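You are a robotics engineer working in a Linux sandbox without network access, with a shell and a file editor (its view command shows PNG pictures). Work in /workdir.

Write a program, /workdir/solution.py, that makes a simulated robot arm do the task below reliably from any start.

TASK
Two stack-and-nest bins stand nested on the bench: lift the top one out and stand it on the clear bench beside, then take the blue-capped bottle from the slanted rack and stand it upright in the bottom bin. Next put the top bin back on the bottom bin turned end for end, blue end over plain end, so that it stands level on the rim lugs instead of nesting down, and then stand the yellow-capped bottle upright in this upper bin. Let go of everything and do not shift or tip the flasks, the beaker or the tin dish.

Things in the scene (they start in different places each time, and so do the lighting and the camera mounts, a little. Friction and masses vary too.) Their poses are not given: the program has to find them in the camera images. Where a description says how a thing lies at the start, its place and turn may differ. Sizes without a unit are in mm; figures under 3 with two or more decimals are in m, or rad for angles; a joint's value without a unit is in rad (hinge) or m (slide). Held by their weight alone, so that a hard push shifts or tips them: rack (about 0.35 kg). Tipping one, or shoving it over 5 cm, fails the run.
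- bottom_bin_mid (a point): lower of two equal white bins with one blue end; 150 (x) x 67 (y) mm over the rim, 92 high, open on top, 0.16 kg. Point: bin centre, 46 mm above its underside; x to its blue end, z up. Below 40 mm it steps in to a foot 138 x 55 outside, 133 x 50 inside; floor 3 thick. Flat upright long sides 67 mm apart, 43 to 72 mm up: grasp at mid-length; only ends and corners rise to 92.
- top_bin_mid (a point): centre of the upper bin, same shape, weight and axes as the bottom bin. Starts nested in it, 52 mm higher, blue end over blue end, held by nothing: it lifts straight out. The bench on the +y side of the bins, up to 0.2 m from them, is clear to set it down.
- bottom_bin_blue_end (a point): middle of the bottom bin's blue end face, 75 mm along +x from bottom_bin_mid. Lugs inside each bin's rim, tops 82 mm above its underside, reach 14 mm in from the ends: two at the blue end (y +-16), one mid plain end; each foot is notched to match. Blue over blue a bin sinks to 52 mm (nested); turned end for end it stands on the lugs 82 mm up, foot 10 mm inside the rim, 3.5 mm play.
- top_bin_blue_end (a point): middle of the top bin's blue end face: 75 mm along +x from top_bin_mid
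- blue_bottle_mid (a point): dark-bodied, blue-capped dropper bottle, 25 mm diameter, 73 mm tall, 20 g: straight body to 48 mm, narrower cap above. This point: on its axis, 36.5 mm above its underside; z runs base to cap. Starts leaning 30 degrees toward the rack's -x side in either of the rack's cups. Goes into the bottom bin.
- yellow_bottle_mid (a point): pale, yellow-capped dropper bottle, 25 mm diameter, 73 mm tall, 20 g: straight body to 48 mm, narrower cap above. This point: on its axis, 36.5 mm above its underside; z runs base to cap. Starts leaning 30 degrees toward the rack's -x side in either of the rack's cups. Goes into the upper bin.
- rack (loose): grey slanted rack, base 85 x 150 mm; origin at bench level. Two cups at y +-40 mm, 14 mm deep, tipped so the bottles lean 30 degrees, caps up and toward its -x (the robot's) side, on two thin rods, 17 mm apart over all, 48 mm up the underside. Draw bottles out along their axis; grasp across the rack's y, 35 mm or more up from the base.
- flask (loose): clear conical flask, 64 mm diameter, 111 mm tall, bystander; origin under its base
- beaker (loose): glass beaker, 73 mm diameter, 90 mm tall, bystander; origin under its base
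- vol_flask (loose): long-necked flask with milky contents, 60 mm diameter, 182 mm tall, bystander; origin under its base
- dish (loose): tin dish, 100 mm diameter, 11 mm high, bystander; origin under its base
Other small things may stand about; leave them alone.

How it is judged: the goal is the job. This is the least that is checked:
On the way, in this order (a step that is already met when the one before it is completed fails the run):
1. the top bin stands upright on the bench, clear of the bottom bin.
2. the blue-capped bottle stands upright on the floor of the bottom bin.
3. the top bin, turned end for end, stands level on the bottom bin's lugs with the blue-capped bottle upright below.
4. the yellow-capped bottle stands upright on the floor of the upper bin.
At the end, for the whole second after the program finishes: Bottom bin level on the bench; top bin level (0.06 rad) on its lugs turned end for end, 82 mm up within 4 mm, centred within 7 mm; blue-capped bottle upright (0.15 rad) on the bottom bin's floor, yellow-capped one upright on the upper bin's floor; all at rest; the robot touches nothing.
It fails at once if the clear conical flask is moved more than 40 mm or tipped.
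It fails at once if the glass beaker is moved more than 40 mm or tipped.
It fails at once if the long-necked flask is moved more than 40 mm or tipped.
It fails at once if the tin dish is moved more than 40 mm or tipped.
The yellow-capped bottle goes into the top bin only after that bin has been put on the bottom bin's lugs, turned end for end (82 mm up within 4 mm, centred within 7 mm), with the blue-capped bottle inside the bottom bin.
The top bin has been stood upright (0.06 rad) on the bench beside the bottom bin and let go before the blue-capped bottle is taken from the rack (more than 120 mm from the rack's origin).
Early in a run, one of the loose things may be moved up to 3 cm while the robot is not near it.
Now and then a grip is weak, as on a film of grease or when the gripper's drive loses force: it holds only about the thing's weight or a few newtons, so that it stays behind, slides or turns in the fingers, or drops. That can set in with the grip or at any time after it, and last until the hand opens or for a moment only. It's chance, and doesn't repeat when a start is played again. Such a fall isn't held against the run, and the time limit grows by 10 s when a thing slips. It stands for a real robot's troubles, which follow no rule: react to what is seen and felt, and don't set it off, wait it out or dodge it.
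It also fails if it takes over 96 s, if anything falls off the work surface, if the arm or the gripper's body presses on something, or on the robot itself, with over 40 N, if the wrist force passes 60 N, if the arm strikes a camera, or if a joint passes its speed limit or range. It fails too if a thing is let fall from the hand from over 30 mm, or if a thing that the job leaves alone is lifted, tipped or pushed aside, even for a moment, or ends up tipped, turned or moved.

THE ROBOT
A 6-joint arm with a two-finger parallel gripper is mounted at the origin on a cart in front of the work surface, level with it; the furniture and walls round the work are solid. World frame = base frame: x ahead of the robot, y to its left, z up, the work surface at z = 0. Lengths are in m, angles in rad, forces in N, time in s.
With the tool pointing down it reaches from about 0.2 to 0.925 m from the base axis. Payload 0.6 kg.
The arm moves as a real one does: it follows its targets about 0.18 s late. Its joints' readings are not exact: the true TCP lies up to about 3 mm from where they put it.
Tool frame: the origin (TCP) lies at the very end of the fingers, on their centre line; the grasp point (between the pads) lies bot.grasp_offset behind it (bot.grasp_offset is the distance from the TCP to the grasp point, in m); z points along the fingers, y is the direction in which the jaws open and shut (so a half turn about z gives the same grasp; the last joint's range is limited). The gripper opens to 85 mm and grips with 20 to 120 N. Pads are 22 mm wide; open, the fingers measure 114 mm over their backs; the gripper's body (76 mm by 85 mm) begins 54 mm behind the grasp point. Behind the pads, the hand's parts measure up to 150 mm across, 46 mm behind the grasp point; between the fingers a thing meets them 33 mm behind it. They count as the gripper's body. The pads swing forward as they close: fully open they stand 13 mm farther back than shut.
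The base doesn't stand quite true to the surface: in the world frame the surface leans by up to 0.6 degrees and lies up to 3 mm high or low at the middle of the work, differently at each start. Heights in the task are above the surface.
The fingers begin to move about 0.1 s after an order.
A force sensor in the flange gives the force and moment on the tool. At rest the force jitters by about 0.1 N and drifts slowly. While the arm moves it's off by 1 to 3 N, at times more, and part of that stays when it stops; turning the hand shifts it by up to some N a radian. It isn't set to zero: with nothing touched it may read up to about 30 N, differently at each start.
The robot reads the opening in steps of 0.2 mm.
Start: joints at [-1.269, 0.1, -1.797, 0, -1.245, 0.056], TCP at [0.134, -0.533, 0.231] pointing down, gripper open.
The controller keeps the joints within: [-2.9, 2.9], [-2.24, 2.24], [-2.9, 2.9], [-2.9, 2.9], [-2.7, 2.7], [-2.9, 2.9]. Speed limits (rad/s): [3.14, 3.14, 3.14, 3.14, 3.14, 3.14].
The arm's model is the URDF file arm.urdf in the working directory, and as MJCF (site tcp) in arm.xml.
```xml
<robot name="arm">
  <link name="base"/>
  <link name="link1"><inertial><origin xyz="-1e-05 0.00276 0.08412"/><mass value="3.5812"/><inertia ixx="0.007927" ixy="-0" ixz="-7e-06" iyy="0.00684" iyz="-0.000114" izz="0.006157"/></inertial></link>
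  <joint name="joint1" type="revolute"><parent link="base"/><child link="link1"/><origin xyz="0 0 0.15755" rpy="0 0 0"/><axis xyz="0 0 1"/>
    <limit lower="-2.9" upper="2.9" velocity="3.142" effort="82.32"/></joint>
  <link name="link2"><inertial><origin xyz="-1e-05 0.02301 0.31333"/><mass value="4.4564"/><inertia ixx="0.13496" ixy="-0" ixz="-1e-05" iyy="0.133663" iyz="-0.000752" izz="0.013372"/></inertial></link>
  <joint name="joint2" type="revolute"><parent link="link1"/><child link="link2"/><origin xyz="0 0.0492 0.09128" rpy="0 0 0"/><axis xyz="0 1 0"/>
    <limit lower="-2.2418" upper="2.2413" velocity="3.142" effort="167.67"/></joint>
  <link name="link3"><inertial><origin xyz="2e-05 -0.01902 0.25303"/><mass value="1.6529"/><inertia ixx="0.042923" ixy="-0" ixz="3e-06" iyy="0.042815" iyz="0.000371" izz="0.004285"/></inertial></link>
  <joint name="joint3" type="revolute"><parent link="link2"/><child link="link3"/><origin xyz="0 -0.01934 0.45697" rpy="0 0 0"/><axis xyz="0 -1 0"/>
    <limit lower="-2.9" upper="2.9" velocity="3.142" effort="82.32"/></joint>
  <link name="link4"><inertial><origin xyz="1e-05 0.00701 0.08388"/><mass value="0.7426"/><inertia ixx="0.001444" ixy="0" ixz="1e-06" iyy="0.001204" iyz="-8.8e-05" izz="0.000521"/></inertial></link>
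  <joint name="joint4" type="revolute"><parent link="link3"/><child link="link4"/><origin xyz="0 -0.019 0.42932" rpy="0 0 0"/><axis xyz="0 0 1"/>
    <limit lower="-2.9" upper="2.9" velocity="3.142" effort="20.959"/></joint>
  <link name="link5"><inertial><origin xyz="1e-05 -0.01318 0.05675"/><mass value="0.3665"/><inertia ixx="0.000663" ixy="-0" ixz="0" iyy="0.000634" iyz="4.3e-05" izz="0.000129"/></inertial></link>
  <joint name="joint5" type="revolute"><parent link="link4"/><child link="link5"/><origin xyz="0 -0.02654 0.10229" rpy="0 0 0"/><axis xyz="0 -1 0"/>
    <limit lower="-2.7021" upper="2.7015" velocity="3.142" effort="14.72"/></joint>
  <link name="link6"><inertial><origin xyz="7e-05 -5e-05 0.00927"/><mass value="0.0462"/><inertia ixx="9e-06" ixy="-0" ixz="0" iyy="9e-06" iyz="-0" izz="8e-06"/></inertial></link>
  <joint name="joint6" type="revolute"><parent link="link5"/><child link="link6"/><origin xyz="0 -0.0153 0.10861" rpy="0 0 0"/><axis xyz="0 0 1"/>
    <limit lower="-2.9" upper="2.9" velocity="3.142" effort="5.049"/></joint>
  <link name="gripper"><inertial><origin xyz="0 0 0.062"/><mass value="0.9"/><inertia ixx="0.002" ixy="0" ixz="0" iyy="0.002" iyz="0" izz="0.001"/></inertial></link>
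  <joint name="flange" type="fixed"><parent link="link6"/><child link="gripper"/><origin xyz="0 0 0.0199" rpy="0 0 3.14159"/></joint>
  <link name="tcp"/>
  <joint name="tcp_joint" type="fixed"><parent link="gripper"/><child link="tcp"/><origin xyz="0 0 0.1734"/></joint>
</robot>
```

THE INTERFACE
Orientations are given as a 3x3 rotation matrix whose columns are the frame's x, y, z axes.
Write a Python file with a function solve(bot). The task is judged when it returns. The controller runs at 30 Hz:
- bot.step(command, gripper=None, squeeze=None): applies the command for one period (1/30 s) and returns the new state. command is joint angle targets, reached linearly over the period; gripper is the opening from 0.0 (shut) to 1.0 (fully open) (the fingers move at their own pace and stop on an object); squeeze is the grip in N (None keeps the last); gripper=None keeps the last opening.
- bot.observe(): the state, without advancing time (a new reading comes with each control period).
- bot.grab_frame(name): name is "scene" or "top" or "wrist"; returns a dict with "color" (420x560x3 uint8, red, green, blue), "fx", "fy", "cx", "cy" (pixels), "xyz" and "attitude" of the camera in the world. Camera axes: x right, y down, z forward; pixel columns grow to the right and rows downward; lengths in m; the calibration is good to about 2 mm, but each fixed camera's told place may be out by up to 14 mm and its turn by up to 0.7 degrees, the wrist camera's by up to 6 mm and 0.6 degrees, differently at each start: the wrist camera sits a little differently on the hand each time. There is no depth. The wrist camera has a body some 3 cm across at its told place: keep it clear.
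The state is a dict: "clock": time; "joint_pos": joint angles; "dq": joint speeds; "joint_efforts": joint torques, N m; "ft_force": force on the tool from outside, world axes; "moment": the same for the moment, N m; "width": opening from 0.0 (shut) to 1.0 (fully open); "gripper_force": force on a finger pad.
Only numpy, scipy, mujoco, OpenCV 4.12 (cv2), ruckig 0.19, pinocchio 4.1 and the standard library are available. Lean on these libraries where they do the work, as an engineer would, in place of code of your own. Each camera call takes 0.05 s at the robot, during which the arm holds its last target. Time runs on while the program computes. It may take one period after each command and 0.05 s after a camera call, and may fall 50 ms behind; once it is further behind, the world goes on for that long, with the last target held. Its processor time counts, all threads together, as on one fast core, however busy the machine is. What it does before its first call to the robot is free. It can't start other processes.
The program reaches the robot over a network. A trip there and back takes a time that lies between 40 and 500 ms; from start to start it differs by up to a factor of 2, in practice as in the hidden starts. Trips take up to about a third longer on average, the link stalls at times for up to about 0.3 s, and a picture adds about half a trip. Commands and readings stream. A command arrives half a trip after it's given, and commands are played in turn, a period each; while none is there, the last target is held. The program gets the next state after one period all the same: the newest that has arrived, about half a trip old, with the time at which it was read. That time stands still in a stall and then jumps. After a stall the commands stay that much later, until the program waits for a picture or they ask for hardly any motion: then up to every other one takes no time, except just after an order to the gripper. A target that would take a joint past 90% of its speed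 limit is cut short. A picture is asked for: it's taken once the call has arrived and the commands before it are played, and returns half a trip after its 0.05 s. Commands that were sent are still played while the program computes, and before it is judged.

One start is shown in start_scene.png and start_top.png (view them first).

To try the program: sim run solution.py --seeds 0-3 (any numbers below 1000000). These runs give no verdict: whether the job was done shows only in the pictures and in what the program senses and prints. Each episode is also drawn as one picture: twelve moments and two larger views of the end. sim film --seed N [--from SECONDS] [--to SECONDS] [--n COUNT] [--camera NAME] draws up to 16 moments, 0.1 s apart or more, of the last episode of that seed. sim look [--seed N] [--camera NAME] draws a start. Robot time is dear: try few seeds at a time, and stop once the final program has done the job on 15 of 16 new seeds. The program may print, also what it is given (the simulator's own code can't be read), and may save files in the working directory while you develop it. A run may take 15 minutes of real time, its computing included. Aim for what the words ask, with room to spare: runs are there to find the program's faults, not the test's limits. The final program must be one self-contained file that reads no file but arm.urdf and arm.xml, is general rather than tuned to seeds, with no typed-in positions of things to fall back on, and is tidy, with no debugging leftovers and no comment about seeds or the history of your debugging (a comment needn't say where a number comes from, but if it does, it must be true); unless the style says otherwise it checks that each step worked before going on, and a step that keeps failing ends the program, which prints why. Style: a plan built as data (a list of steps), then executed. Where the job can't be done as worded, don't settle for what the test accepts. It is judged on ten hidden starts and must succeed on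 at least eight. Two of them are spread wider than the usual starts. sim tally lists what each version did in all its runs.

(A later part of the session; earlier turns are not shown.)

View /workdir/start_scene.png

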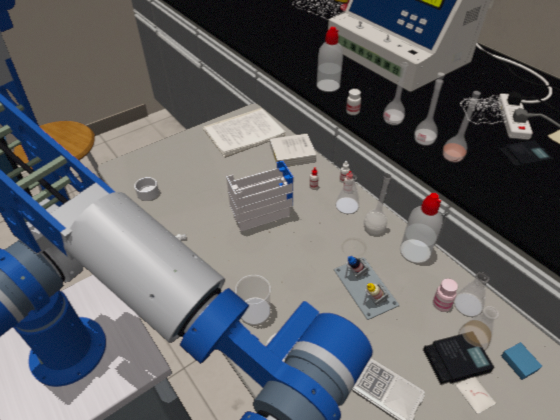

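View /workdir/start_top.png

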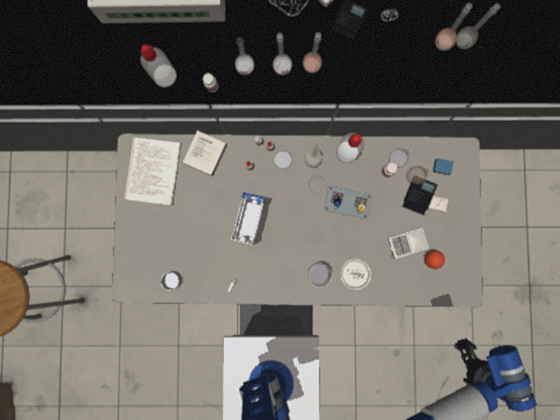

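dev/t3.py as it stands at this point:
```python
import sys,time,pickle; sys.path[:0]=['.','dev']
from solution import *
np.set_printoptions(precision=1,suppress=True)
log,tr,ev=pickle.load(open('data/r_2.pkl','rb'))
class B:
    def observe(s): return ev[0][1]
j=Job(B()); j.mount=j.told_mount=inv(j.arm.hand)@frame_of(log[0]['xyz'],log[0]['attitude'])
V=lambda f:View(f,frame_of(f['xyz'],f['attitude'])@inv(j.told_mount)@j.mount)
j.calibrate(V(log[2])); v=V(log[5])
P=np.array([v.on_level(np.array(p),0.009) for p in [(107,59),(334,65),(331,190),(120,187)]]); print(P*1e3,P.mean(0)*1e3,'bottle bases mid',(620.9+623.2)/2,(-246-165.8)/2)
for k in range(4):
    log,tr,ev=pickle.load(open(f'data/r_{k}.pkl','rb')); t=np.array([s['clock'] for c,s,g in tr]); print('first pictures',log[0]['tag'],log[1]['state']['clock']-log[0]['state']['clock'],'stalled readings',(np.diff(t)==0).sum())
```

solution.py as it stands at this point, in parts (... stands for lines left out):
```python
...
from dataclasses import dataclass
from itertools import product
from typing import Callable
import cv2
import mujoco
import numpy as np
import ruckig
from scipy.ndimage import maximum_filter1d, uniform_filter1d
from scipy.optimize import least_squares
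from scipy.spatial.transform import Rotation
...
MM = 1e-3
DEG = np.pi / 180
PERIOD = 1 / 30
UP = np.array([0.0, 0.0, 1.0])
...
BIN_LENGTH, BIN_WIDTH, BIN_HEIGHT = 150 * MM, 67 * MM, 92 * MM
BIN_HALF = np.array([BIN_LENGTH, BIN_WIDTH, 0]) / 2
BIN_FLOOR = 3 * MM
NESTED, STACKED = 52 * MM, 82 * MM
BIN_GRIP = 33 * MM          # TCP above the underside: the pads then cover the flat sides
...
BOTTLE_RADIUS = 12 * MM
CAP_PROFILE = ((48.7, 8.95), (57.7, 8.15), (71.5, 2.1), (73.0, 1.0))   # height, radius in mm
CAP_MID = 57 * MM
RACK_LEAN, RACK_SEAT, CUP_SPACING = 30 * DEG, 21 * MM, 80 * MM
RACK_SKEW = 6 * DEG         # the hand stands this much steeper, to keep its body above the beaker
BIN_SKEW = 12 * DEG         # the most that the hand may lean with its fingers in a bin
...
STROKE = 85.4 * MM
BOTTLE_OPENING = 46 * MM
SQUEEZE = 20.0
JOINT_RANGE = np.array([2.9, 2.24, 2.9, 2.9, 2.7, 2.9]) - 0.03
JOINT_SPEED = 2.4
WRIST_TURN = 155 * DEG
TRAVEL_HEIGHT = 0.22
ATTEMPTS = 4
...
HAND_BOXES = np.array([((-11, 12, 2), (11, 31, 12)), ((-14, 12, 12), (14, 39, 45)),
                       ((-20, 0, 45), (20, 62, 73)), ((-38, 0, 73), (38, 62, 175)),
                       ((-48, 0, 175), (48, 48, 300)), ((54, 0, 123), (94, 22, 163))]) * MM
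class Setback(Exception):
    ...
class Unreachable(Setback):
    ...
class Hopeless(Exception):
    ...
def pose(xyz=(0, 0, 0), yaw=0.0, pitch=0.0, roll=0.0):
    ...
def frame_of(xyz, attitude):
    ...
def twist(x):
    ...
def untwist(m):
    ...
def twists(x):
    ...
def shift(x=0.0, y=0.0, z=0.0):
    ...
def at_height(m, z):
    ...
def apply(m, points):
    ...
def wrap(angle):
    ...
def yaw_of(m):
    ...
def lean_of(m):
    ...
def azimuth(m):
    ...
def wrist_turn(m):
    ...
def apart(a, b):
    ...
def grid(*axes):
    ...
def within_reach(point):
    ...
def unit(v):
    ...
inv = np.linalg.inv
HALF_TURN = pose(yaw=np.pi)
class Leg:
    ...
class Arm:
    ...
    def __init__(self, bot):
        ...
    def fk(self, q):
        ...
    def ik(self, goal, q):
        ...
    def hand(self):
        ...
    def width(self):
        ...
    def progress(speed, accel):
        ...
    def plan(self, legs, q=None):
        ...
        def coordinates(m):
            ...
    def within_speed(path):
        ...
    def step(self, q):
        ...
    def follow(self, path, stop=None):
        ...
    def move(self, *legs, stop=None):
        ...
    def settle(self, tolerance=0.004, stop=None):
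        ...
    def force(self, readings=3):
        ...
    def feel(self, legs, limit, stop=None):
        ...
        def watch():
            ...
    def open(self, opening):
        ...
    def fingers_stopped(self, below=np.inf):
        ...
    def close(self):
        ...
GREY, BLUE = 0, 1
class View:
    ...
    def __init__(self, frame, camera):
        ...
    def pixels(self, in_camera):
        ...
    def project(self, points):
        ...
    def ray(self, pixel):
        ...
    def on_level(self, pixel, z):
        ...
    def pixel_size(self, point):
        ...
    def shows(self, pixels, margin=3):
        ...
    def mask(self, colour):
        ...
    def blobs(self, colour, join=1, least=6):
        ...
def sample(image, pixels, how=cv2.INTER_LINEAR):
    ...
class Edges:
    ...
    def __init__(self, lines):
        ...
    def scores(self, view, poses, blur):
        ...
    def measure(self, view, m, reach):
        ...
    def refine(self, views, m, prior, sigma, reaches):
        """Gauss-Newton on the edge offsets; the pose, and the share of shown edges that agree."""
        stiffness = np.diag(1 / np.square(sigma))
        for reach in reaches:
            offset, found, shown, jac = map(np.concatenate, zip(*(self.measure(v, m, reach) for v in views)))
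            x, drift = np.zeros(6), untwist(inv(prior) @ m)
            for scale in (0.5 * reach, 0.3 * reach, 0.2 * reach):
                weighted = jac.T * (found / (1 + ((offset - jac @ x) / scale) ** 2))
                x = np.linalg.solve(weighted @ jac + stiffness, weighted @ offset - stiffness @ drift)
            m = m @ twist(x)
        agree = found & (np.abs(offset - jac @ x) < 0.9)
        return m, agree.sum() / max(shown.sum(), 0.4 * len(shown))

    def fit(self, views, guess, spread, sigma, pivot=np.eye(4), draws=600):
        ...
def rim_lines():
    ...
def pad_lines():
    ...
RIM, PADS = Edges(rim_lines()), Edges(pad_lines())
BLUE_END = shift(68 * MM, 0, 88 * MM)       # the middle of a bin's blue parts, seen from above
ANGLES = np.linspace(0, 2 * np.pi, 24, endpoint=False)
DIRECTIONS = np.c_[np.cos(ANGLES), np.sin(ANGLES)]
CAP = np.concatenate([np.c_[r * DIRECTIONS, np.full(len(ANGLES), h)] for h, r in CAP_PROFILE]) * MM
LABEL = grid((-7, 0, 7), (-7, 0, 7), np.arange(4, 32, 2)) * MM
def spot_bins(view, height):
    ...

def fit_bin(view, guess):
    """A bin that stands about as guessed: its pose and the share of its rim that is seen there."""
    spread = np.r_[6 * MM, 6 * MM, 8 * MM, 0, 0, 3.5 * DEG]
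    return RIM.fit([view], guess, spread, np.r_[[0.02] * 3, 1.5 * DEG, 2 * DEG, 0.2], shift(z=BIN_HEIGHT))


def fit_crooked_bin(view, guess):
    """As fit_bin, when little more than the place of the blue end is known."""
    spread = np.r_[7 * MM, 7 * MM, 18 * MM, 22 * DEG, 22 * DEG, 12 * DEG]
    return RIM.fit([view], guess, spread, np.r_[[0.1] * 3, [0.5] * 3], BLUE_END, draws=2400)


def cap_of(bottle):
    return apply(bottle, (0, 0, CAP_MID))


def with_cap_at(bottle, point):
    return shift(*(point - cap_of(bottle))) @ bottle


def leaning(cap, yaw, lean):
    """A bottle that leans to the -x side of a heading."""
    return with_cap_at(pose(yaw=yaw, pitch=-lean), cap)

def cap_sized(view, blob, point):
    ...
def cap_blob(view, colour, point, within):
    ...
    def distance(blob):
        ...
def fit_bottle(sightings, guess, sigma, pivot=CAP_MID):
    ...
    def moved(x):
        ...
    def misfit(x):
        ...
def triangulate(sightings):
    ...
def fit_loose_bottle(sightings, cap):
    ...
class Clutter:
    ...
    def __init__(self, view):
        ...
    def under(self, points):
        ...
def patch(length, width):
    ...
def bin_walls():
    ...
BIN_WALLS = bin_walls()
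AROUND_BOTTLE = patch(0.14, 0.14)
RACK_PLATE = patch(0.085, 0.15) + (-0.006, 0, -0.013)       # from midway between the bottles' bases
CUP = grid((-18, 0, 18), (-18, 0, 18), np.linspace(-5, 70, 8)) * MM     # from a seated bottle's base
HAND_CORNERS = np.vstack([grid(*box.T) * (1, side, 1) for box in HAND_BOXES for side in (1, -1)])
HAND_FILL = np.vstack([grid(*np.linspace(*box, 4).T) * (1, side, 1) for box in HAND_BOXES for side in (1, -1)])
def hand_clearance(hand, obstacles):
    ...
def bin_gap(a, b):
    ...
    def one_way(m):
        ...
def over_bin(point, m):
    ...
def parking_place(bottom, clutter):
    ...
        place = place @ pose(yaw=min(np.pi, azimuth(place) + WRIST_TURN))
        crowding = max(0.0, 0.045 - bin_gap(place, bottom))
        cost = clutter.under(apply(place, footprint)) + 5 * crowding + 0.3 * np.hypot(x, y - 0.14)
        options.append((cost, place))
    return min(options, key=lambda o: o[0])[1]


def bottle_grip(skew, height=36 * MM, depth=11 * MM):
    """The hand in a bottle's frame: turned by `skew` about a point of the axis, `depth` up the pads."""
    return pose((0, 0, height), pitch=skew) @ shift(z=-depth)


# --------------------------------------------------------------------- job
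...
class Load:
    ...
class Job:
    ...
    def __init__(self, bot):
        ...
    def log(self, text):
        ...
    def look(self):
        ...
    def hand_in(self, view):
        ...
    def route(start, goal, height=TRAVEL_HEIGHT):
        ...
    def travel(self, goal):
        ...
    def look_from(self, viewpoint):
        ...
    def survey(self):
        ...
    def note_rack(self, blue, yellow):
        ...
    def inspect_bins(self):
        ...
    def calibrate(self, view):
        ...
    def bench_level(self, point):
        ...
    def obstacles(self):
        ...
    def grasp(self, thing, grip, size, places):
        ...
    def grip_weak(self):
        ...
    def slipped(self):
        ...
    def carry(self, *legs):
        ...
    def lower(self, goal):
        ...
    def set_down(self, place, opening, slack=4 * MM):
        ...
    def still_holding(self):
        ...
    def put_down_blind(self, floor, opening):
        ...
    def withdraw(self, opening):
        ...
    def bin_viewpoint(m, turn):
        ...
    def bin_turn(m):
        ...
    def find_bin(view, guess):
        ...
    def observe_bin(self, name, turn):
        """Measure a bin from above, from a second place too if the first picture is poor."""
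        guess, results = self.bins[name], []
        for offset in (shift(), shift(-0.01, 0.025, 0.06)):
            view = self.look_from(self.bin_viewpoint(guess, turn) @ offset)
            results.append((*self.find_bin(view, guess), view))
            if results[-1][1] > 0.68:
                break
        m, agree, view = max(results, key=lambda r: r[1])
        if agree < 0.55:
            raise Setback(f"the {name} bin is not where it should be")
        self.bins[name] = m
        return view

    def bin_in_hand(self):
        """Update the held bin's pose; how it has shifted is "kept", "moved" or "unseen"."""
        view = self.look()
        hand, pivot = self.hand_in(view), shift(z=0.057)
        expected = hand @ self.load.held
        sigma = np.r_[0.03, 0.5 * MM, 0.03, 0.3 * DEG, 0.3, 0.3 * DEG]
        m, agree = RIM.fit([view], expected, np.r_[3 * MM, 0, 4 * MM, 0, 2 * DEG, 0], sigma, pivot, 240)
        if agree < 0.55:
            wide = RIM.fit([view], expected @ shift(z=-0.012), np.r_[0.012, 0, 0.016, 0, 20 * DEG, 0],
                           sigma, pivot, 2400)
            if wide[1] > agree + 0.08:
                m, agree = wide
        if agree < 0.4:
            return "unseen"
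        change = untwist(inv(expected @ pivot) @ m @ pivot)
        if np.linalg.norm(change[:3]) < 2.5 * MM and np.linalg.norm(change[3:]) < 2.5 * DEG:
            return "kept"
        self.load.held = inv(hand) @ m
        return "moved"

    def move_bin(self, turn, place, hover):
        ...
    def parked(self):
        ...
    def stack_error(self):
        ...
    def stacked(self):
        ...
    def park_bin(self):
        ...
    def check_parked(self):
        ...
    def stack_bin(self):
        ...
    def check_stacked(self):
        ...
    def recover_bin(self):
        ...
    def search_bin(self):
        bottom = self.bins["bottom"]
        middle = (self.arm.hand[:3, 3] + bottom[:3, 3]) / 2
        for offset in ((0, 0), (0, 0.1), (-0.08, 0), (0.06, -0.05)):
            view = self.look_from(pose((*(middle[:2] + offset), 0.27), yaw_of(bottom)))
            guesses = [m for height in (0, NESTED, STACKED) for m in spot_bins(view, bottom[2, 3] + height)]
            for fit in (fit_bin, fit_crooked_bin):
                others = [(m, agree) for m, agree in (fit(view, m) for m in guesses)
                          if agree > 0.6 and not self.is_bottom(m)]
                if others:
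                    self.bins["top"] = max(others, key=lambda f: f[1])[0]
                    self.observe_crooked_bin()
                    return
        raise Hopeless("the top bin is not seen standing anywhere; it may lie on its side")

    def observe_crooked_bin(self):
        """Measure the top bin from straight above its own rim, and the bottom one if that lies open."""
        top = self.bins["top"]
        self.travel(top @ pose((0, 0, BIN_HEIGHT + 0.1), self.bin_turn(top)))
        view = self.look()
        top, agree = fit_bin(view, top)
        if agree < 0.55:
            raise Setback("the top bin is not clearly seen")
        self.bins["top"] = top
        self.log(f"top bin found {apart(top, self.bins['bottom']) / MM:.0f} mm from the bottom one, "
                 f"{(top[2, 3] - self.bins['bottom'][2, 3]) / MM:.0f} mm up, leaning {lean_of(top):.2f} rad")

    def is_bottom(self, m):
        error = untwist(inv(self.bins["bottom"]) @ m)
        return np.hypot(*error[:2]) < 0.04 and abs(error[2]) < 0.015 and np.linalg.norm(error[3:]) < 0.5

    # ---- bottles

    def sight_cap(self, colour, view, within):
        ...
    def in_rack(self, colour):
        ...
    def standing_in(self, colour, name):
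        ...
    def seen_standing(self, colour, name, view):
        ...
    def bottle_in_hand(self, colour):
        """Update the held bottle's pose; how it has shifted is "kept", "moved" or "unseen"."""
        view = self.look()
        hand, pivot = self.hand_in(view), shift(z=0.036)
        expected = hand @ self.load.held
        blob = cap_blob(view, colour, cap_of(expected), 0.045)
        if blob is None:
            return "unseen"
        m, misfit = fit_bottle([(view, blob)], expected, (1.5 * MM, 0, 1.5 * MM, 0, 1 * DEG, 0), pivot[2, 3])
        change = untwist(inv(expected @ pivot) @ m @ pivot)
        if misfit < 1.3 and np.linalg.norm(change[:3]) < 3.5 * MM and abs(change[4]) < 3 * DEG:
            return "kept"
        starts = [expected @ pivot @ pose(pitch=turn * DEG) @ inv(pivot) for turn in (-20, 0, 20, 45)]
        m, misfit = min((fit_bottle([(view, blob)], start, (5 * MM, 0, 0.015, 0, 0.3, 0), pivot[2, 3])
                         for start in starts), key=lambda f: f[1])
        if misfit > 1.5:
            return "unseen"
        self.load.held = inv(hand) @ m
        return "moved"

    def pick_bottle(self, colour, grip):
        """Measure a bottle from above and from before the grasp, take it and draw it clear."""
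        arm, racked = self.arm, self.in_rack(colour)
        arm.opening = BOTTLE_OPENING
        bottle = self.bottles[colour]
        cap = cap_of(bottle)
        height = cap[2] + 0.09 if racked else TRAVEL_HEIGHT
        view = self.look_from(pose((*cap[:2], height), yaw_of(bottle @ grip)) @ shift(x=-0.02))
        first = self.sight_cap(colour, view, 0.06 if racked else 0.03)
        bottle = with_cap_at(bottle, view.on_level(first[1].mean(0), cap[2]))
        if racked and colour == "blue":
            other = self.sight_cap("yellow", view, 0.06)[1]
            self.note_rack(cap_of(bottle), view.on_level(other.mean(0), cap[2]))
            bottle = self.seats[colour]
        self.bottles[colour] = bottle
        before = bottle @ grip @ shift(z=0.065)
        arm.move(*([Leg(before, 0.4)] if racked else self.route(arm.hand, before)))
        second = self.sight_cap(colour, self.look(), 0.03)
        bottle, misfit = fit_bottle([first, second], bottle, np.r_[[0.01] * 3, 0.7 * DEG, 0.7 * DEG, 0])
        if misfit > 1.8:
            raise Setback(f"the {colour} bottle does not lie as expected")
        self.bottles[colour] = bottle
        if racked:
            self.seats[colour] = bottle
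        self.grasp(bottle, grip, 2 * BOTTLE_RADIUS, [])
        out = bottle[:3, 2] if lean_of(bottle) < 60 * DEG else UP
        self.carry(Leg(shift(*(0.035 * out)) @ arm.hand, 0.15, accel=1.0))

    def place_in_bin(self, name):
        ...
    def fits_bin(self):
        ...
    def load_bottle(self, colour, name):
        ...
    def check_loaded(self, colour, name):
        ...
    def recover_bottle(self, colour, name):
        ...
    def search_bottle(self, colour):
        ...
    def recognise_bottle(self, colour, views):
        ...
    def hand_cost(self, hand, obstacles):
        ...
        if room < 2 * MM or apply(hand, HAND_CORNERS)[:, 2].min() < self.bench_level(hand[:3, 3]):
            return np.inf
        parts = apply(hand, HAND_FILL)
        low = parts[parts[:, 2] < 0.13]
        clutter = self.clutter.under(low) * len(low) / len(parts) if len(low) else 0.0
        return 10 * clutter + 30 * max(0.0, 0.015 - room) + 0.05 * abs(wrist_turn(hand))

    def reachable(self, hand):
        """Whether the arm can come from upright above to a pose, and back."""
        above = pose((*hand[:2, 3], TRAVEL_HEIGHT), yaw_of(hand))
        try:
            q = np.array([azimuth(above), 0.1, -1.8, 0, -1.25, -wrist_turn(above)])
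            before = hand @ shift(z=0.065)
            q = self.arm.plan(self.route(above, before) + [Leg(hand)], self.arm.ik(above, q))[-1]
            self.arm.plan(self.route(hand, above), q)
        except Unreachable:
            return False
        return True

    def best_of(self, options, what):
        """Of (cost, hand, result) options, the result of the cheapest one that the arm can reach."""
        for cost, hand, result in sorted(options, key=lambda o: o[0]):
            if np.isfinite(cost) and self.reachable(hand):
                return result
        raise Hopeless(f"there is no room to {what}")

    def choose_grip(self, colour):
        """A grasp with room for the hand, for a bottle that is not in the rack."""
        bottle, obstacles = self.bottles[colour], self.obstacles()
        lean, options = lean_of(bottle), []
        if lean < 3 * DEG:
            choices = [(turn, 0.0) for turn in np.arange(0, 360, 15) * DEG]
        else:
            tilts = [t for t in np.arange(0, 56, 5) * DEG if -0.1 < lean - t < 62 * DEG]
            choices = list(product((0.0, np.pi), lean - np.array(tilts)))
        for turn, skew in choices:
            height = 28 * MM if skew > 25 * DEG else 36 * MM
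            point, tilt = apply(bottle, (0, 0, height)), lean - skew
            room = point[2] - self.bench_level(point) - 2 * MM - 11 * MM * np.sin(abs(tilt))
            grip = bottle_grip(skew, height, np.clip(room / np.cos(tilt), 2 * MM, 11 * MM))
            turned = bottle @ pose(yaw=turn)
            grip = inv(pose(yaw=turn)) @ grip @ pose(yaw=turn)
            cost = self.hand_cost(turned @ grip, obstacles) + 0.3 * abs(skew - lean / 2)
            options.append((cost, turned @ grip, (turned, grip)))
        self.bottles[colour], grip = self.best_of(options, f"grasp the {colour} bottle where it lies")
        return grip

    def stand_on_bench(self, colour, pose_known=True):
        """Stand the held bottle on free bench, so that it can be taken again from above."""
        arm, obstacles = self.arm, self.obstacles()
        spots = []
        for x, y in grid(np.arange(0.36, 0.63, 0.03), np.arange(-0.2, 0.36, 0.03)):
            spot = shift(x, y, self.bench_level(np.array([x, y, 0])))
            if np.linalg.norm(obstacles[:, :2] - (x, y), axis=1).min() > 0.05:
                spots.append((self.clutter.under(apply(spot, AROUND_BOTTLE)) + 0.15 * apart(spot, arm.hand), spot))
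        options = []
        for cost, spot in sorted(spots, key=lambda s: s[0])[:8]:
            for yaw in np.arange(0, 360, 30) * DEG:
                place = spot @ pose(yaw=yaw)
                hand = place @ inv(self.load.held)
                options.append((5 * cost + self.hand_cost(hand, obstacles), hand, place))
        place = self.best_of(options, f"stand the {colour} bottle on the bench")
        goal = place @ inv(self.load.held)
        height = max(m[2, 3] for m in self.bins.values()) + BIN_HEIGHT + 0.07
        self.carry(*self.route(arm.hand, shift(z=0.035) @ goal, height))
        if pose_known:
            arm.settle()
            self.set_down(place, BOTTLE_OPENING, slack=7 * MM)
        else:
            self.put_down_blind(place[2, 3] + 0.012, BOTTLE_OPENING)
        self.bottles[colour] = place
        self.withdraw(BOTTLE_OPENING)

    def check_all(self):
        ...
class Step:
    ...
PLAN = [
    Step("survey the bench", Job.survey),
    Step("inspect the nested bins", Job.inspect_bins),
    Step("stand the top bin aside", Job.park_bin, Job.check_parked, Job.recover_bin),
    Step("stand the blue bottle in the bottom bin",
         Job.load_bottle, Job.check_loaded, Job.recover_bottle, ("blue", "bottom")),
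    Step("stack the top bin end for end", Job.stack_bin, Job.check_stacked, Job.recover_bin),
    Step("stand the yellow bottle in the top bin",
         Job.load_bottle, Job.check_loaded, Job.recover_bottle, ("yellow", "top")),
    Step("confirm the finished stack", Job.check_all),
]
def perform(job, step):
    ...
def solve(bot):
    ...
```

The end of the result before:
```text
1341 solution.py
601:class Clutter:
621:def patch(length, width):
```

```bash
cd /workdir; python3 - <<'E'
s=open('solution.py').read()
a=s.index("    def reachable(self, hand):"); b=s.index("    def choose_grip(")
s=s[:a]+'''    def best_of(self, options, approach, what):
        """Of (cost, hand, result) options, the cheapest that the arm can reach and come back from."""
        for cost, hand, result in sorted(options, key=lambda o: o[0]):
            if np.isinf(cost):
                break
            try:
                there = self.arm.plan(approach(hand) + [Leg(hand)])[-1]
                self.arm.plan(self.route(hand @ shift(z=0.055), upright_above(hand)), there)
            except Unreachable:
                continue
            return result
        raise Hopeless(f"there is no room to {what}")

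'''+s[b:]
s=s.replace('''        self.bottles[colour], grip = self.best_of(options, f"grasp the {colour} bottle where it lies")
''','''
        def approach(hand):
            above = upright_above(hand)
            return self.route(self.arm.hand, above) + self.route(above, hand @ shift(z=0.065))

        self.bottles[colour], grip = self.best_of(options, approach, f"grasp the {colour} bottle where it lies")
''')
s=s.replace('''        place = self.best_of(options, f"stand the {colour} bottle on the bench")
        goal = place @ inv(self.load.held)
        height = max(m[2, 3] for m in self.bins.values()) + BIN_HEIGHT + 0.07
        self.carry(*self.route(arm.hand, shift(z=0.035) @ goal, height))
''','''        height = max(m[2, 3] for m in self.bins.values()) + BIN_HEIGHT + 0.07

        def approach(hand):
            return self.route(arm.hand, shift(z=0.035) @ hand, height)

        place = self.best_of(options, approach, f"stand the {colour} bottle on the bench")
        self.carry(*approach(place @ inv(self.load.held)))
''')
s=s.replace('''def bottle_grip(skew''','''def upright_above(hand):
    return pose((*hand[:2, 3], TRAVEL_HEIGHT), yaw_of(hand))


def bottle_grip(skew''')
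open('solution.py','w').write(s)
E
cat > dev/t4.py <<'E'
import sys,time,pickle; sys.path[:0]=['.','dev']
from solution import *
np.set_printoptions(precision=1,suppress=True)
rng=np.random.default_rng(1)
def setup(k):
    log,tr,ev=pickle.load(open(f'data/r_{k}.pkl','rb'))
    class B:
        def observe(s): return ev[0][1]
        def grab_frame(s,n): return log[0] if n=='wrist' else log[1]
    j=Job(B()); j.survey()
    V=lambda i:View(log[i],frame_of(log[i]['xyz'],log[i]['attitude'])@inv(j.told_mount)@j.mount)
    t=time.time(); j.calibrate(V(2)); print('run',k,'mount',untwist(j.mount@inv(j.told_mount))*1e3,time.time()-t)
    return j,V
if __name__=='__main__':
  for k in (1,2,3):
    j,V=setup(k)
    for i,turn in((3,0),(10,np.pi)):
        v=V(i); j.look=lambda:v; true=inv(pose((0,0,BIN_GRIP),turn)); out=[]
        for n in range(12):
            d=np.r_[rng.uniform(-6,6)*MM,0,rng.uniform(-25,0)*MM,0,rng.uniform(-15,15)*DEG,0]*(n>0); P=shift(z=.057)
            j.load=Load(true@P@inv(twist(d))@inv(P),0.067,[]); t=time.time(); r=j.bin_in_hand(); e=untwist(inv(true)@j.load.held)
            out.append(f'{r}:{e[0]*1e3:.1f},{e[2]*1e3:.1f},{e[4]/DEG:.1f}')
        print(' bin',i,*out,round(time.time()-t,2))
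    for i,c in((7,'blue'),(14,'yellow')):
        v=V(i); j.look=lambda:v; true=inv(bottle_grip(RACK_SKEW)); out=[]
        for n in range(12):
            d=np.r_[rng.uniform(-4,4)*MM,0,rng.uniform(-18,0)*MM,0,rng.uniform(-25,25)*DEG,0]*(n>0); P=shift(z=.036)
            j.load=Load(true@P@inv(twist(d))@inv(P),0.067,[]); t=time.time(); r=j.bottle_in_hand(c); e=untwist(inv(true)@j.load.held)
            out.append(f'{r}:{e[0]*1e3:.1f},{e[2]*1e3:.1f},{e[4]/DEG:.1f}')
        print(' bottle',i,*out,round(time.time()-t,2))
    # crooked: tilt the world about the bin
    for i,z in((2,NESTED),(9,0),(11,STACKED)):
        v=V(i); b=max((fit_bin(v,m) for m in spot_bins(v,z)),key=lambda f:f[1]); cam=v.camera; ok=0; t=time.time(); bad=[]
        for n in range(8):
            b2=shift(z=rng.uniform(20,80)*MM-z)@b[0]@shift(z=.05)@pose(pitch=rng.uniform(-18,18)*DEG,roll=rng.uniform(-18,18)*DEG)@shift(z=-.05); v.camera=b2@inv(b[0])@cam
            G=[m for h in (0,NESTED,STACKED) for m in spot_bins(v,h)]; r=max((fit_bin(v,m) for m in G),key=lambda f:f[1])
            if r[1]<.6: r=max((fit_crooked_bin(v,m) for m in G),key=lambda f:f[1])
            e=untwist(inv(b2)@r[0]); bad.append(f'{r[1]:.2f}:{np.linalg.norm(e[:3])*1e3:.0f}mm,{np.linalg.norm(e[3:])/DEG:.0f}')
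        print(' crooked',i,round(b[1],2),*bad,round((time.time()-t)/8,2))
E
OMP_NUM_THREADS=1 python3 dev/t4.py
```

```text
run 1 mount [-2.5  3.1 -3.   3.1 -3.9  7.2] 0.027163267135620117
 bin 3 kept:0.0,0.0,0.0 moved:-1.3,-0.4,0.3 moved:-1.3,-0.4,0.3 moved:-1.3,-0.4,0.3 moved:-1.4,-0.3,0.4 moved:-1.3,-0.3,0.3 moved:-1.3,-0.4,0.3 moved:-1.2,-0.4,0.3 moved:-1.3,-0.4,0.3 moved:-1.3,-0.4,0.3 moved:-1.3,-0.3,0.3 moved:-1.3,-0.4,0.3 0.09
 bin 10 kept:0.0,0.0,0.0 moved:1.5,-0.4,-0.6 moved:1.5,-0.4,-0.6 moved:1.5,-0.4,-0.6 moved:1.5,-0.4,-0.6 moved:1.5,-0.4,-0.6 moved:1.5,-0.4,-0.6 moved:1.5,-0.4,-0.6 moved:1.5,-0.4,-0.6 moved:1.1,-0.4,-0.3 moved:1.5,-0.4,-0.6 moved:1.5,-0.4,-0.6 0.09
 bottle 7 kept:0.0,0.0,0.0 moved:1.6,0.9,-0.8 moved:1.6,0.6,-1.2 moved:1.6,0.9,-0.8 moved:1.6,0.7,-1.0 moved:1.6,1.0,-0.8 moved:1.6,1.0,-0.8 moved:1.6,1.0,-0.8 kept:0.1,6.4,6.0 moved:1.6,0.8,-1.0 moved:1.6,0.7,-1.0 moved:1.5,1.0,-0.8 0.03
 bottle 14 kept:0.0,0.0,0.0 moved:1.3,-1.0,-1.9 moved:1.3,-1.0,-1.9 moved:1.4,-1.1,-2.0 moved:1.4,-1.2,-2.1 moved:1.3,-1.0,-1.9 moved:1.3,-1.0,-1.9 moved:1.3,-1.0,-1.9 moved:1.4,-1.4,-2.3 moved:1.3,-1.1,-2.0 moved:1.2,-1.0,-1.8 moved:1.3,-1.0,-1.8 0.02
 crooked 2 0.86 0.86:0mm,0 0.62:61mm,13 0.85:1mm,1 0.86:0mm,0 0.86:0mm,0 0.61:23mm,16 0.87:1mm,1 0.86:0mm,0 0.24
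 crooked 9 0.51 0.87:10mm,1 0.61:12mm,3 0.84:149mm,167 0.73:14mm,6 0.64:27mm,11 0.87:10mm,1 0.87:10mm,1 0.64:18mm,10 0.53
 crooked 11 0.86 0.64:3mm,2 0.86:1mm,0 0.71:11mm,5 0.74:7mm,4 0.69:11mm,6 0.64:3mm,2 0.59:22mm,6 0.84:1mm,0 0.23
run 2 mount [ 1.8 -0.7 -7.5  1.3 -5.7  2.7] 0.02664947509765625
 bin 3 kept:0.0,0.0,0.0 moved:-0.5,-0.7,0.5 moved:-0.6,-0.7,0.5 moved:-0.6,-0.7,0.5 moved:-0.6,-0.7,0.5 moved:-0.5,-0.7,0.5 moved:-0.6,-0.7,0.5 moved:-0.6,-0.7,0.5 moved:-0.6,-0.7,0.5 moved:-0.6,-0.7,0.5 moved:-0.5,-0.7,0.5 moved:-0.6,-0.7,0.5 0.09
 bin 10 kept:0.0,0.0,0.0 moved:1.6,-1.2,-1.0 moved:1.6,-1.1,-1.0 moved:1.6,-1.2,-0.9 moved:1.6,-1.2,-1.0 moved:1.6,-1.2,-1.0 moved:1.6,-1.1,-1.0 moved:1.6,-1.2,-0.9 moved:1.6,-1.2,-0.9 moved:1.6,-1.2,-0.9 moved:1.6,-1.2,-0.9 moved:1.6,-1.1,-1.0 0.02
 bottle 7 kept:0.0,0.0,0.0 moved:-1.0,-0.0,1.9 moved:-0.9,-0.4,1.6 moved:-1.0,-0.0,1.9 moved:-1.0,-0.0,1.9 moved:-1.0,-0.0,1.9 moved:-0.9,-0.5,1.5 moved:-1.0,0.0,2.0 moved:-1.0,-0.0,1.9 moved:-0.9,-0.4,1.5 moved:-1.0,0.0,1.9 moved:-1.0,-0.1,1.9 0.03
 bottle 14 kept:0.0,0.0,0.0 moved:-1.1,0.7,2.4 moved:-1.0,0.5,2.1 moved:-1.0,0.5,2.2 moved:-1.0,0.2,1.9 moved:-1.0,0.3,2.0 moved:-1.1,0.6,2.3 moved:-1.1,0.4,2.1 moved:-1.0,0.5,2.2 moved:-1.0,0.3,2.0 moved:-1.0,0.6,2.3 moved:-1.1,0.6,2.3 0.03
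 crooked 2 0.86 0.86:0mm,0 0.85:0mm,0 0.85:1mm,0 0.84:2mm,1 0.85:0mm,0 0.85:0mm,0 0.76:13mm,6 0.85:0mm,0 0.27
 crooked 9 0.86 0.88:1mm,1 0.85:0mm,0 0.88:1mm,1 0.84:1mm,1 0.85:0mm,0 0.85:0mm,0 0.72:8mm,4 0.79:3mm,1 0.42
 crooked 11 0.89 0.89:0mm,0 0.89:0mm,0 0.89:0mm,0 0.89:0mm,0 0.89:0mm,0 0.76:8mm,4 0.89:0mm,0 0.73:11mm,5 0.25
run 3 mount [ 0.4  2.3 -0.5  1.4 -2.3 -0.9] 0.02965831756591797
 bin 3 kept:0.0,0.0,0.0 moved:-1.9,-0.2,0.5 moved:-1.9,-0.2,0.5 moved:-1.9,-0.2,0.5 moved:-1.9,-0.2,0.5 moved:-1.9,-0.2,0.5 moved:-1.9,-0.2,0.5 moved:-1.9,-0.2,0.5 moved:-1.9,-0.2,0.5 moved:-1.9,-0.2,0.5 moved:-1.9,-0.2,0.5 moved:-1.9,-0.2,0.5 0.09
 bin 10 kept:0.0,0.0,0.0 moved:2.3,-0.6,-0.6 moved:2.3,-0.6,-0.6 moved:2.2,-0.7,-0.6 moved:2.2,-0.7,-0.6 moved:2.2,-0.7,-0.6 moved:2.2,-0.7,-0.6 moved:2.2,-0.6,-0.6 moved:2.3,-0.6,-0.6 moved:2.1,-0.6,-0.6 moved:2.2,-0.6,-0.6 moved:2.3,-0.6,-0.7 0.1
 bottle 7 kept:0.0,0.0,0.0 moved:-0.9,0.5,1.3 moved:-0.9,0.4,1.2 moved:-0.9,0.5,1.2 moved:-0.9,0.2,0.9 moved:-0.9,0.3,1.1 moved:-0.9,0.6,1.3 moved:-0.9,0.5,1.2 moved:-0.9,0.4,1.2 moved:-0.9,0.4,1.2 moved:-0.9,0.3,1.1 moved:-0.9,0.1,0.9 0.03
 bottle 14 kept:0.0,0.0,0.0 moved:-0.2,-1.5,-0.8 moved:-0.2,-1.3,-0.7 moved:-0.3,-1.3,-0.6 moved:-0.3,-1.2,-0.6 moved:-0.2,-1.3,-0.7 moved:-0.3,-1.2,-0.5 moved:-0.4,-1.3,-0.6 moved:-0.3,-1.3,-0.6 moved:-0.2,-1.3,-0.7 kept:-2.9,2.4,5.8 moved:-0.3,-1.3,-0.6 0.03
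 crooked 2 0.89 0.90:2mm,1 0.90:1mm,1 0.69:13mm,9 0.89:0mm,0 0.89:0mm,0 0.67:6mm,5 0.90:2mm,1 0.66:6mm,3 0.18
 crooked 9 0.89 0.89:0mm,0 0.89:0mm,0 0.63:16mm,11 0.89:0mm,0 0.89:0mm,0 0.89:0mm,0 0.89:0mm,0 0.70:129mm,179 0.64
 crooked 11 0.86 0.86:0mm,0 0.86:0mm,0 0.87:0mm,0 0.86:0mm,0 0.88:0mm,0 0.86:0mm,0 0.86:1mm,1 0.86:0mm,0 0.28
```

```bash
cd /workdir; python3 - <<'E'
s=open('solution.py').read()
s=s.replace('''        agree = found & (np.abs(offset - jac @ x) < 0.9)
''','''        tolerance = np.maximum(0.9, 0.45 * MM * np.linalg.norm(jac[:, :3], axis=1))
        agree = found & (np.abs(offset - jac @ x) < tolerance)
''')
a=s.index("def fit_crooked_bin("); b=s.index("def cap_of(")
s=s[:a]+'''def fit_crooked_bin(view, guess):
    """As fit_bin, when little more than the place of the blue end is known."""
    spread = np.r_[7 * MM, 7 * MM, 18 * MM, 22 * DEG, 22 * DEG, 12 * DEG]
    best = fit_bin(view, guess)
    for scale in (1.0, 0.6, 0.3):
        if best[1] < 0.8:
            start = guess if scale == 1.0 else best[0]
            other = RIM.fit([view], start, scale * spread, np.r_[[0.1] * 3, [0.5] * 3], BLUE_END, draws=1800)
            best = max(best, other, key=lambda f: f[1])
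    return best


'''+s[b:]
a=s.index("            for fit in (fit_bin, fit_crooked_bin):"); b=s.index("        raise Hopeless(\"the top bin is not seen")
s=s[:a]+'''            fits = [fit_crooked_bin(view, m) for m in guesses if not self.is_bottom(m)]
            top, agree = max((f for f in fits if not self.is_bottom(f[0])), key=lambda f: f[1], default=(None, 0))
            if agree > 0.55:
                view = self.look_from(top @ pose((0, 0, BIN_HEIGHT + 0.11), self.bin_turn(top)))
                top, agree = fit_crooked_bin(view, top)
            if agree > 0.65 and not self.is_bottom(top):
                self.bins["top"] = top
                self.log(f"top bin found {apart(top, bottom) / MM:.0f} mm from the bottom one, "
                         f"{(top[2, 3] - bottom[2, 3]) / MM:.0f} mm up, leaning {lean_of(top):.2f} rad")
                return
'''+s[b:]
a=s.index("    def observe_crooked_bin("); b=s.index("    def is_bottom(")
s=s[:a]+s[b:]
s=s.replace("np.linalg.norm(change[:3]) < 2.5 * MM and np.linalg.norm(change[3:]) < 2.5 * DEG","np.linalg.norm(change[:3]) < 4 * MM and np.linalg.norm(change[3:]) < 2.5 * DEG")
a=s.index("        m, misfit = fit_bottle([(view, blob)], expected, (1.5"); b=s.index("    def pick_bottle(")
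s=s[:a]+'''        starts = [expected @ pivot @ pose(pitch=turn * DEG) @ inv(pivot) for turn in (0, -20, 20, 45)]
        m, misfit = min((fit_bottle([(view, blob)], start, (5 * MM, 0, 0.015, 0, 0.3, 0), pivot[2, 3])
                         for start in starts), key=lambda f: f[1])
        if misfit > 1.8:
            return "unseen"
        change = untwist(inv(expected @ pivot) @ m @ pivot)
        if np.linalg.norm(change[:3]) < 5 * MM and abs(change[4]) < 5 * DEG:
            return "kept"
        self.load.held = inv(hand) @ m
        return "moved"

'''+s[b:]
s=s.replace("        if agree < 0.55:\n            wide","        if agree < 0.7:\n            wide")
open('solution.py','w').write(s)
E
OMP_NUM_THREADS=1 python3 dev/t4.py | cut -c1-200 | grep -v "^ bin"
cat > dev/t5.py <<'E'
import sys; sys.path[:0]=['.','dev']
from t4 import *
import solution
j,V=setup(3); j.bins['top']=pose((.55,.269,0),np.pi); j.bins['bottom']=pose((.56,.139,0),0); j.clutter.offset[:]=(0.01,-0.017,0)
arm=j.arm; T=[0]; peak=[0]
def step(q): T[0]+=1/30; arm.target=q
arm.step=step; arm.settle=lambda *a,**k:True
j.slipped=lambda:False; j.set_down=lambda place,*a,**k: arm.move(Leg(place@inv(j.load.held)))
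j.withdraw=lambda o: arm.move(Leg(arm.hand@shift(z=.055)))
arm.move(Leg(pose((.5,0,.27)))); q0=arm.target; res=[]
for n in range(50):
    arm.target=q0; T[0]=0; p=np.r_[rng.uniform(.42,.62),rng.uniform(-.15,.07),0]; p[2]=j.bench_level(p)+.012; yaw=rng.uniform(-np.pi,np.pi)
    j.bottles['blue']=leaning(p,yaw,np.pi/2); t=time.time()
    try:
        g=j.choose_grip('blue'); t1=time.time()-t; h=j.bottles['blue']@g
        j.travel(upright_above(h)); arm.move(*j.route(arm.hand,h@shift(z=.065))); arm.move(Leg(h)); arm.move(Leg(shift(z=.035)@h)); j.load=Load(inv(g),.024,[])
        t=time.time(); j.stand_on_bench('blue'); t2=time.time()-t; g2=j.choose_grip('blue'); h2=j.bottles['blue']@g2; j.travel(upright_above(h2)); j.travel(h2)
        print(p*1e3,round(yaw/DEG),'tilt',round(lean_of(h)/DEG),'cam',round(apply(h,(.074,0,.143))[2]*1e3),'z',round(h[2,3]*1e3),'->',j.bottles['blue'][:3,3]*1e3,'T %.1f cpu %.2f %.2f'%(T[0],t1,t2))
    except (Hopeless,Setback) as e: print(p*1e3,round(yaw/DEG),'FAIL',e, round(time.time()-t,2))
E
OMP_NUM_THREADS=1 python3 dev/t5.py
```

```text
run 1 mount [-2.5  3.1 -3.   3.1 -3.9  7.2] 0.03206229209899902
 bottle 7 kept:0.0,0.0,0.0 moved:1.6,0.9,-0.8 moved:1.6,0.6,-1.2 moved:1.6,0.9,-0.8 moved:1.6,0.7,-1.0 moved:1.6,1.0,-0.8 moved:1.6,1.0,-0.8 moved:1.6,1.0,-0.8 moved:1.6,0.9,-0.8 moved:1.6,0.8,-1.0 mo
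 bottle 14 kept:0.0,0.0,0.0 moved:1.3,-1.0,-1.9 moved:1.3,-1.0,-1.9 moved:1.4,-1.1,-2.0 moved:1.4,-1.2,-2.1 moved:1.3,-1.0,-1.9 moved:1.3,-1.0,-1.9 moved:1.3,-1.0,-1.9 moved:1.4,-1.4,-2.3 moved:1.3,-1
 crooked 2 0.86 0.86:0mm,0 0.62:61mm,13 0.85:1mm,1 0.86:0mm,0 0.86:0mm,0 0.61:23mm,16 0.87:1mm,1 0.86:0mm,0 0.26
 crooked 9 0.51 0.66:176mm,167 0.61:12mm,3 0.87:10mm,1 0.87:10mm,1 0.64:27mm,11 0.87:10mm,1 0.87:10mm,1 0.64:18mm,10 0.77
 crooked 11 0.86 0.86:0mm,0 0.86:1mm,0 0.72:11mm,5 0.86:0mm,0 0.69:11mm,6 0.86:0mm,0 0.86:0mm,0 0.84:1mm,0 0.3
run 2 mount [ 1.8 -0.7 -7.5  1.3 -5.7  2.7] 0.02541375160217285
 bottle 7 kept:0.0,0.0,0.0 moved:-1.0,-0.0,1.9 moved:-0.9,-0.4,1.6 moved:-1.0,-0.0,1.9 moved:-1.0,-0.0,1.9 moved:-1.0,-0.0,1.9 moved:-0.9,-0.5,1.5 moved:-1.0,0.0,2.0 moved:-1.0,-0.0,1.9 moved:-0.9,-0.
 bottle 14 kept:0.0,0.0,0.0 moved:-1.1,0.7,2.4 moved:-1.0,0.5,2.1 moved:-1.0,0.5,2.2 moved:-1.0,0.2,1.9 moved:-1.0,0.3,2.0 moved:-1.1,0.6,2.3 moved:-1.1,0.4,2.1 moved:-1.0,0.5,2.2 moved:-1.0,0.3,2.0 m
 crooked 2 0.86 0.86:0mm,0 0.85:0mm,0 0.85:1mm,0 0.84:2mm,1 0.85:0mm,0 0.86:0mm,0 0.76:13mm,6 0.85:0mm,0 0.26
 crooked 9 0.86 0.88:1mm,1 0.86:0mm,0 0.88:1mm,1 0.84:1mm,1 0.85:0mm,0 0.85:0mm,0 0.72:8mm,4 0.79:3mm,1 0.49
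 crooked 11 0.89 0.89:0mm,0 0.89:0mm,0 0.89:0mm,0 0.89:0mm,0 0.89:0mm,0 0.76:8mm,4 0.89:0mm,0 0.74:11mm,5 0.28
run 3 mount [ 0.4  2.3 -0.5  1.4 -2.3 -0.9] 0.026342153549194336
 bottle 7 kept:0.0,0.0,0.0 moved:-0.9,0.5,1.3 moved:-0.9,0.4,1.2 moved:-0.9,0.5,1.2 moved:-0.9,0.2,0.9 moved:-0.9,0.3,1.1 moved:-0.9,0.6,1.3 moved:-0.9,0.5,1.2 moved:-0.9,0.4,1.2 moved:-0.9,0.4,1.2 mo
 bottle 14 kept:0.0,0.0,0.0 moved:-0.2,-1.5,-0.8 moved:-0.2,-1.3,-0.7 moved:-0.3,-1.3,-0.6 moved:-0.3,-1.2,-0.6 moved:-0.2,-1.3,-0.7 moved:-0.3,-1.2,-0.5 moved:-0.4,-1.3,-0.6 moved:-0.3,-1.3,-0.6 move
 crooked 2 0.89 0.90:2mm,1 0.90:1mm,1 0.69:13mm,9 0.89:0mm,0 0.90:0mm,0 0.67:6mm,5 0.90:2mm,1 0.66:6mm,3 0.18
 crooked 9 0.89 0.89:0mm,0 0.89:0mm,0 0.63:16mm,11 0.89:0mm,0 0.89:0mm,0 0.89:0mm,0 0.90:0mm,0 0.89:0mm,0 0.92
 crooked 11 0.86 0.86:0mm,0 0.86:0mm,0 0.87:0mm,0 0.86:0mm,0 0.86:0mm,0 0.86:0mm,0 0.86:1mm,1 0.86:0mm,0 0.36
run 3 mount [ 0.4  2.3 -0.5  1.4 -2.3 -0.9] 0.02600836753845215
[522.4  59.1  12. ] -128 FAIL there is no room to grasp the blue bottle where it lies 0.01
[609.7 -81.4  12. ] -28 tilt 45 cam 163 z 10 -> [540. -80.  -0.] T 8.0 cpu 0.03 0.14
[585.5 -60.   12. ] 18 tilt 45 cam 163 z 10 -> [540. -80.  -0.] T 7.7 cpu 0.03 0.15
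[425.5  15.8  12. ] 14 tilt 40 cam 166 z 9 -> [420.  10.  -0.] T 7.5 cpu 0.03 0.15
[485.9  23.5  12. ] -71 tilt 30 cam 168 z 7 -> [510. -50.  -0.] T 7.4 cpu 0.03 0.14
[ 510.7 -120.5   12. ] -35 FAIL there is no room to grasp the blue bottle where it lies 0.01
[460.7 -92.3  12. ] 90 tilt 35 cam 83 z 8 -> [540. -50.  -0.] T 8.5 cpu 0.02 0.14
[476.1 -43.3  12. ] 173 tilt 45 cam 59 z 10 -> [540. -50.  -0.] T 7.8 cpu 0.02 0.14
[612.3   9.5  12. ] 15 tilt 45 cam 163 z 10 -> [570. -20.  -0.] T 8.5 cpu 0.02 0.14
[ 475.4 -114.7   12. ] 169 FAIL there is no room to grasp the blue bottle where it lies 0.01
[ 523.2 -124.5   12. ] 44 FAIL there is no room to grasp the blue bottle where it lies 0.01
[575.3 -15.1  12. ] 150 tilt 30 cam 168 z 7 -> [570. -20.  -0.] T 9.0 cpu 0.02 0.14
[427.9 -33.7  12. ] -15 tilt 35 cam 168 z 8 -> [510. -50.  -0.] T 8.2 cpu 0.04 0.15
[432.5  -8.9  12. ] 127 tilt 40 cam 71 z 9 -> [540. -50.  -0.] T 8.0 cpu 0.03 0.15
[538.6 -92.8  12. ] 122 tilt 30 cam 168 z 7 -> [540. -80.  -0.] T 8.4 cpu 0.02 0.14
[521.9 -37.6  12. ] 91 tilt 40 cam 166 z 9 -> [510. -20.  -0.] T 7.9 cpu 0.03 0.15
[449.6  30.3  12. ] 66 tilt 40 cam 166 z 9 -> [420.  10.  -0.] T 7.6 cpu 0.03 0.15
[ 577.4 -107.8   12. ] 109 FAIL there is no room to grasp the blue bottle where it lies 0.01
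[ 458.3 -132.1   12. ] 128 tilt 30 cam 168 z 7 -> [540. -80.  -0.] T 8.5 cpu 0.02 0.15
[592.3  42.8  12. ] -10 FAIL there is no room to grasp the blue bottle where it lies 0.01
[ 474.8 -148.4   12. ] 52 FAIL there is no room to grasp the blue bottle where it lies 0.01
[564.   33.8  12. ] -79 tilt 30 cam 168 z 7 -> [570. -20.  -0.] T 7.4 cpu 0.02 0.14
[463.   -9.3  12. ] 110 tilt 40 cam 71 z 9 -> [540. -50.  -0.] T 8.2 cpu 0.03 0.15
[ 612.7 -116.9   12. ] -6 tilt 35 cam 168 z 8 -> [540. -80.  -0.] T 7.2 cpu 0.02 0.14
[598.9 -57.   12. ] 32 tilt 40 cam 166 z 9 -> [570. -20.  -0.] T 7.8 cpu 0.02 0.14
[424.9  -1.8  12. ] 151 tilt 45 cam 59 z 10 -> [510. -20.  -0.] T 7.6 cpu 0.03 0.16
[585.4  44.8  12. ] 58 tilt 55 cam 153 z 11 -> [540. -20.  -0.] T 8.0 cpu 0.03 0.15
[469.1  19.1  12. ] -104 tilt 30 cam 168 z 7 -> [420.  10.  -0.] T 7.9 cpu 0.03 0.15
[ 586.3 -136.2   12. ] 117 FAIL there is no room to grasp the blue bottle where it lies 0.01
[452.9 -67.5  12. ] -66 tilt 45 cam 163 z 10 -> [540. -80.  -0.] T 7.6 cpu 0.03 0.15
[ 558.3 -110.7   12. ] -37 tilt 45 cam 163 z 10 -> [540. -80.  -0.] T 7.7 cpu 0.03 0.15
[421.2 -92.3  12. ] -28 tilt 45 cam 163 z 10 -> [540. -80.  -0.] T 8.1 cpu 0.03 0.14
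[441.2 -10.7  12. ] -43 tilt 45 cam 163 z 10 -> [540. -50.  -0.] T 7.5 cpu 0.02 0.15
[565.1  -6.1  12. ] -25 tilt 40 cam 166 z 9 -> [570. -20.  -0.] T 7.5 cpu 0.03 0.15
[593.5 -10.9  12. ] 112 tilt 45 cam 59 z 10 -> [540. -20.  -0.] T 7.9 cpu 0.03 0.16
[488.4 -30.4  12. ] -109 tilt 35 cam 168 z 8 -> [540. -80.  -0.] T 7.8 cpu 0.03 0.15
[619.2 -96.5  12. ] -88 tilt 45 cam 163 z 10 -> [540. -80.  -0.] T 7.5 cpu 0.03 0.14
[434.6 -93.3  12. ] 95 tilt 35 cam 83 z 8 -> [540. -50.  -0.] T 8.4 cpu 0.03 0.15
[ 559.6 -121.7   12. ] -45 tilt 45 cam 163 z 10 -> [540. -80.  -0.] T 7.6 cpu 0.03 0.14
[504.2  -3.7  12. ] -16 tilt 45 cam 163 z 10 -> [540. -20.  -0.] T 8.3 cpu 0.02 0.15
[537.3  34.7  12. ] 82 tilt 45 cam 163 z 10 -> [540. -20.  -0.] T 8.3 cpu 0.03 0.15
[493.  -51.4  12. ] -48 tilt 45 cam 163 z 10 -> [540. -80.  -0.] T 7.6 cpu 0.03 0.15
[ 441.9 -105.3   12. ] -78 tilt 30 cam 168 z 7 -> [540. -80.  -0.] T 7.4 cpu 0.03 0.14
[482.8 -81.1  12. ] 28 tilt 30 cam 168 z 7 -> [540. -80.  -0.] T 7.1 cpu 0.02 0.15
[614.3  20.4  12. ] 105 tilt 35 cam 83 z 8 -> [570. -50.  -0.] T 8.4 cpu 0.03 0.15
[571.9 -18.7  12. ] 150 tilt 30 cam 168 z 7 -> [570. -20.  -0.] T 9.0 cpu 0.03 0.15
[557.9 -39.9  12. ] -152 tilt 30 cam 168 z 7 -> [540. -80.  -0.] T 8.4 cpu 0.03 0.14
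[ 517.7 -103.2   12. ] -132 tilt 50 cam 46 z 10 -> [540. -50.  -0.] T 8.2 cpu 0.03 0.15
[521.2  22.7  12. ] -74 tilt 30 cam 168 z 7 -> [570. -20.  -0.] T 7.4 cpu 0.02 0.15
[573.8 -34.4  12. ] -126 tilt 30 cam 94 z 7 -> [570. -20.  -0.] T 8.1 cpu 0.03 0.20
```

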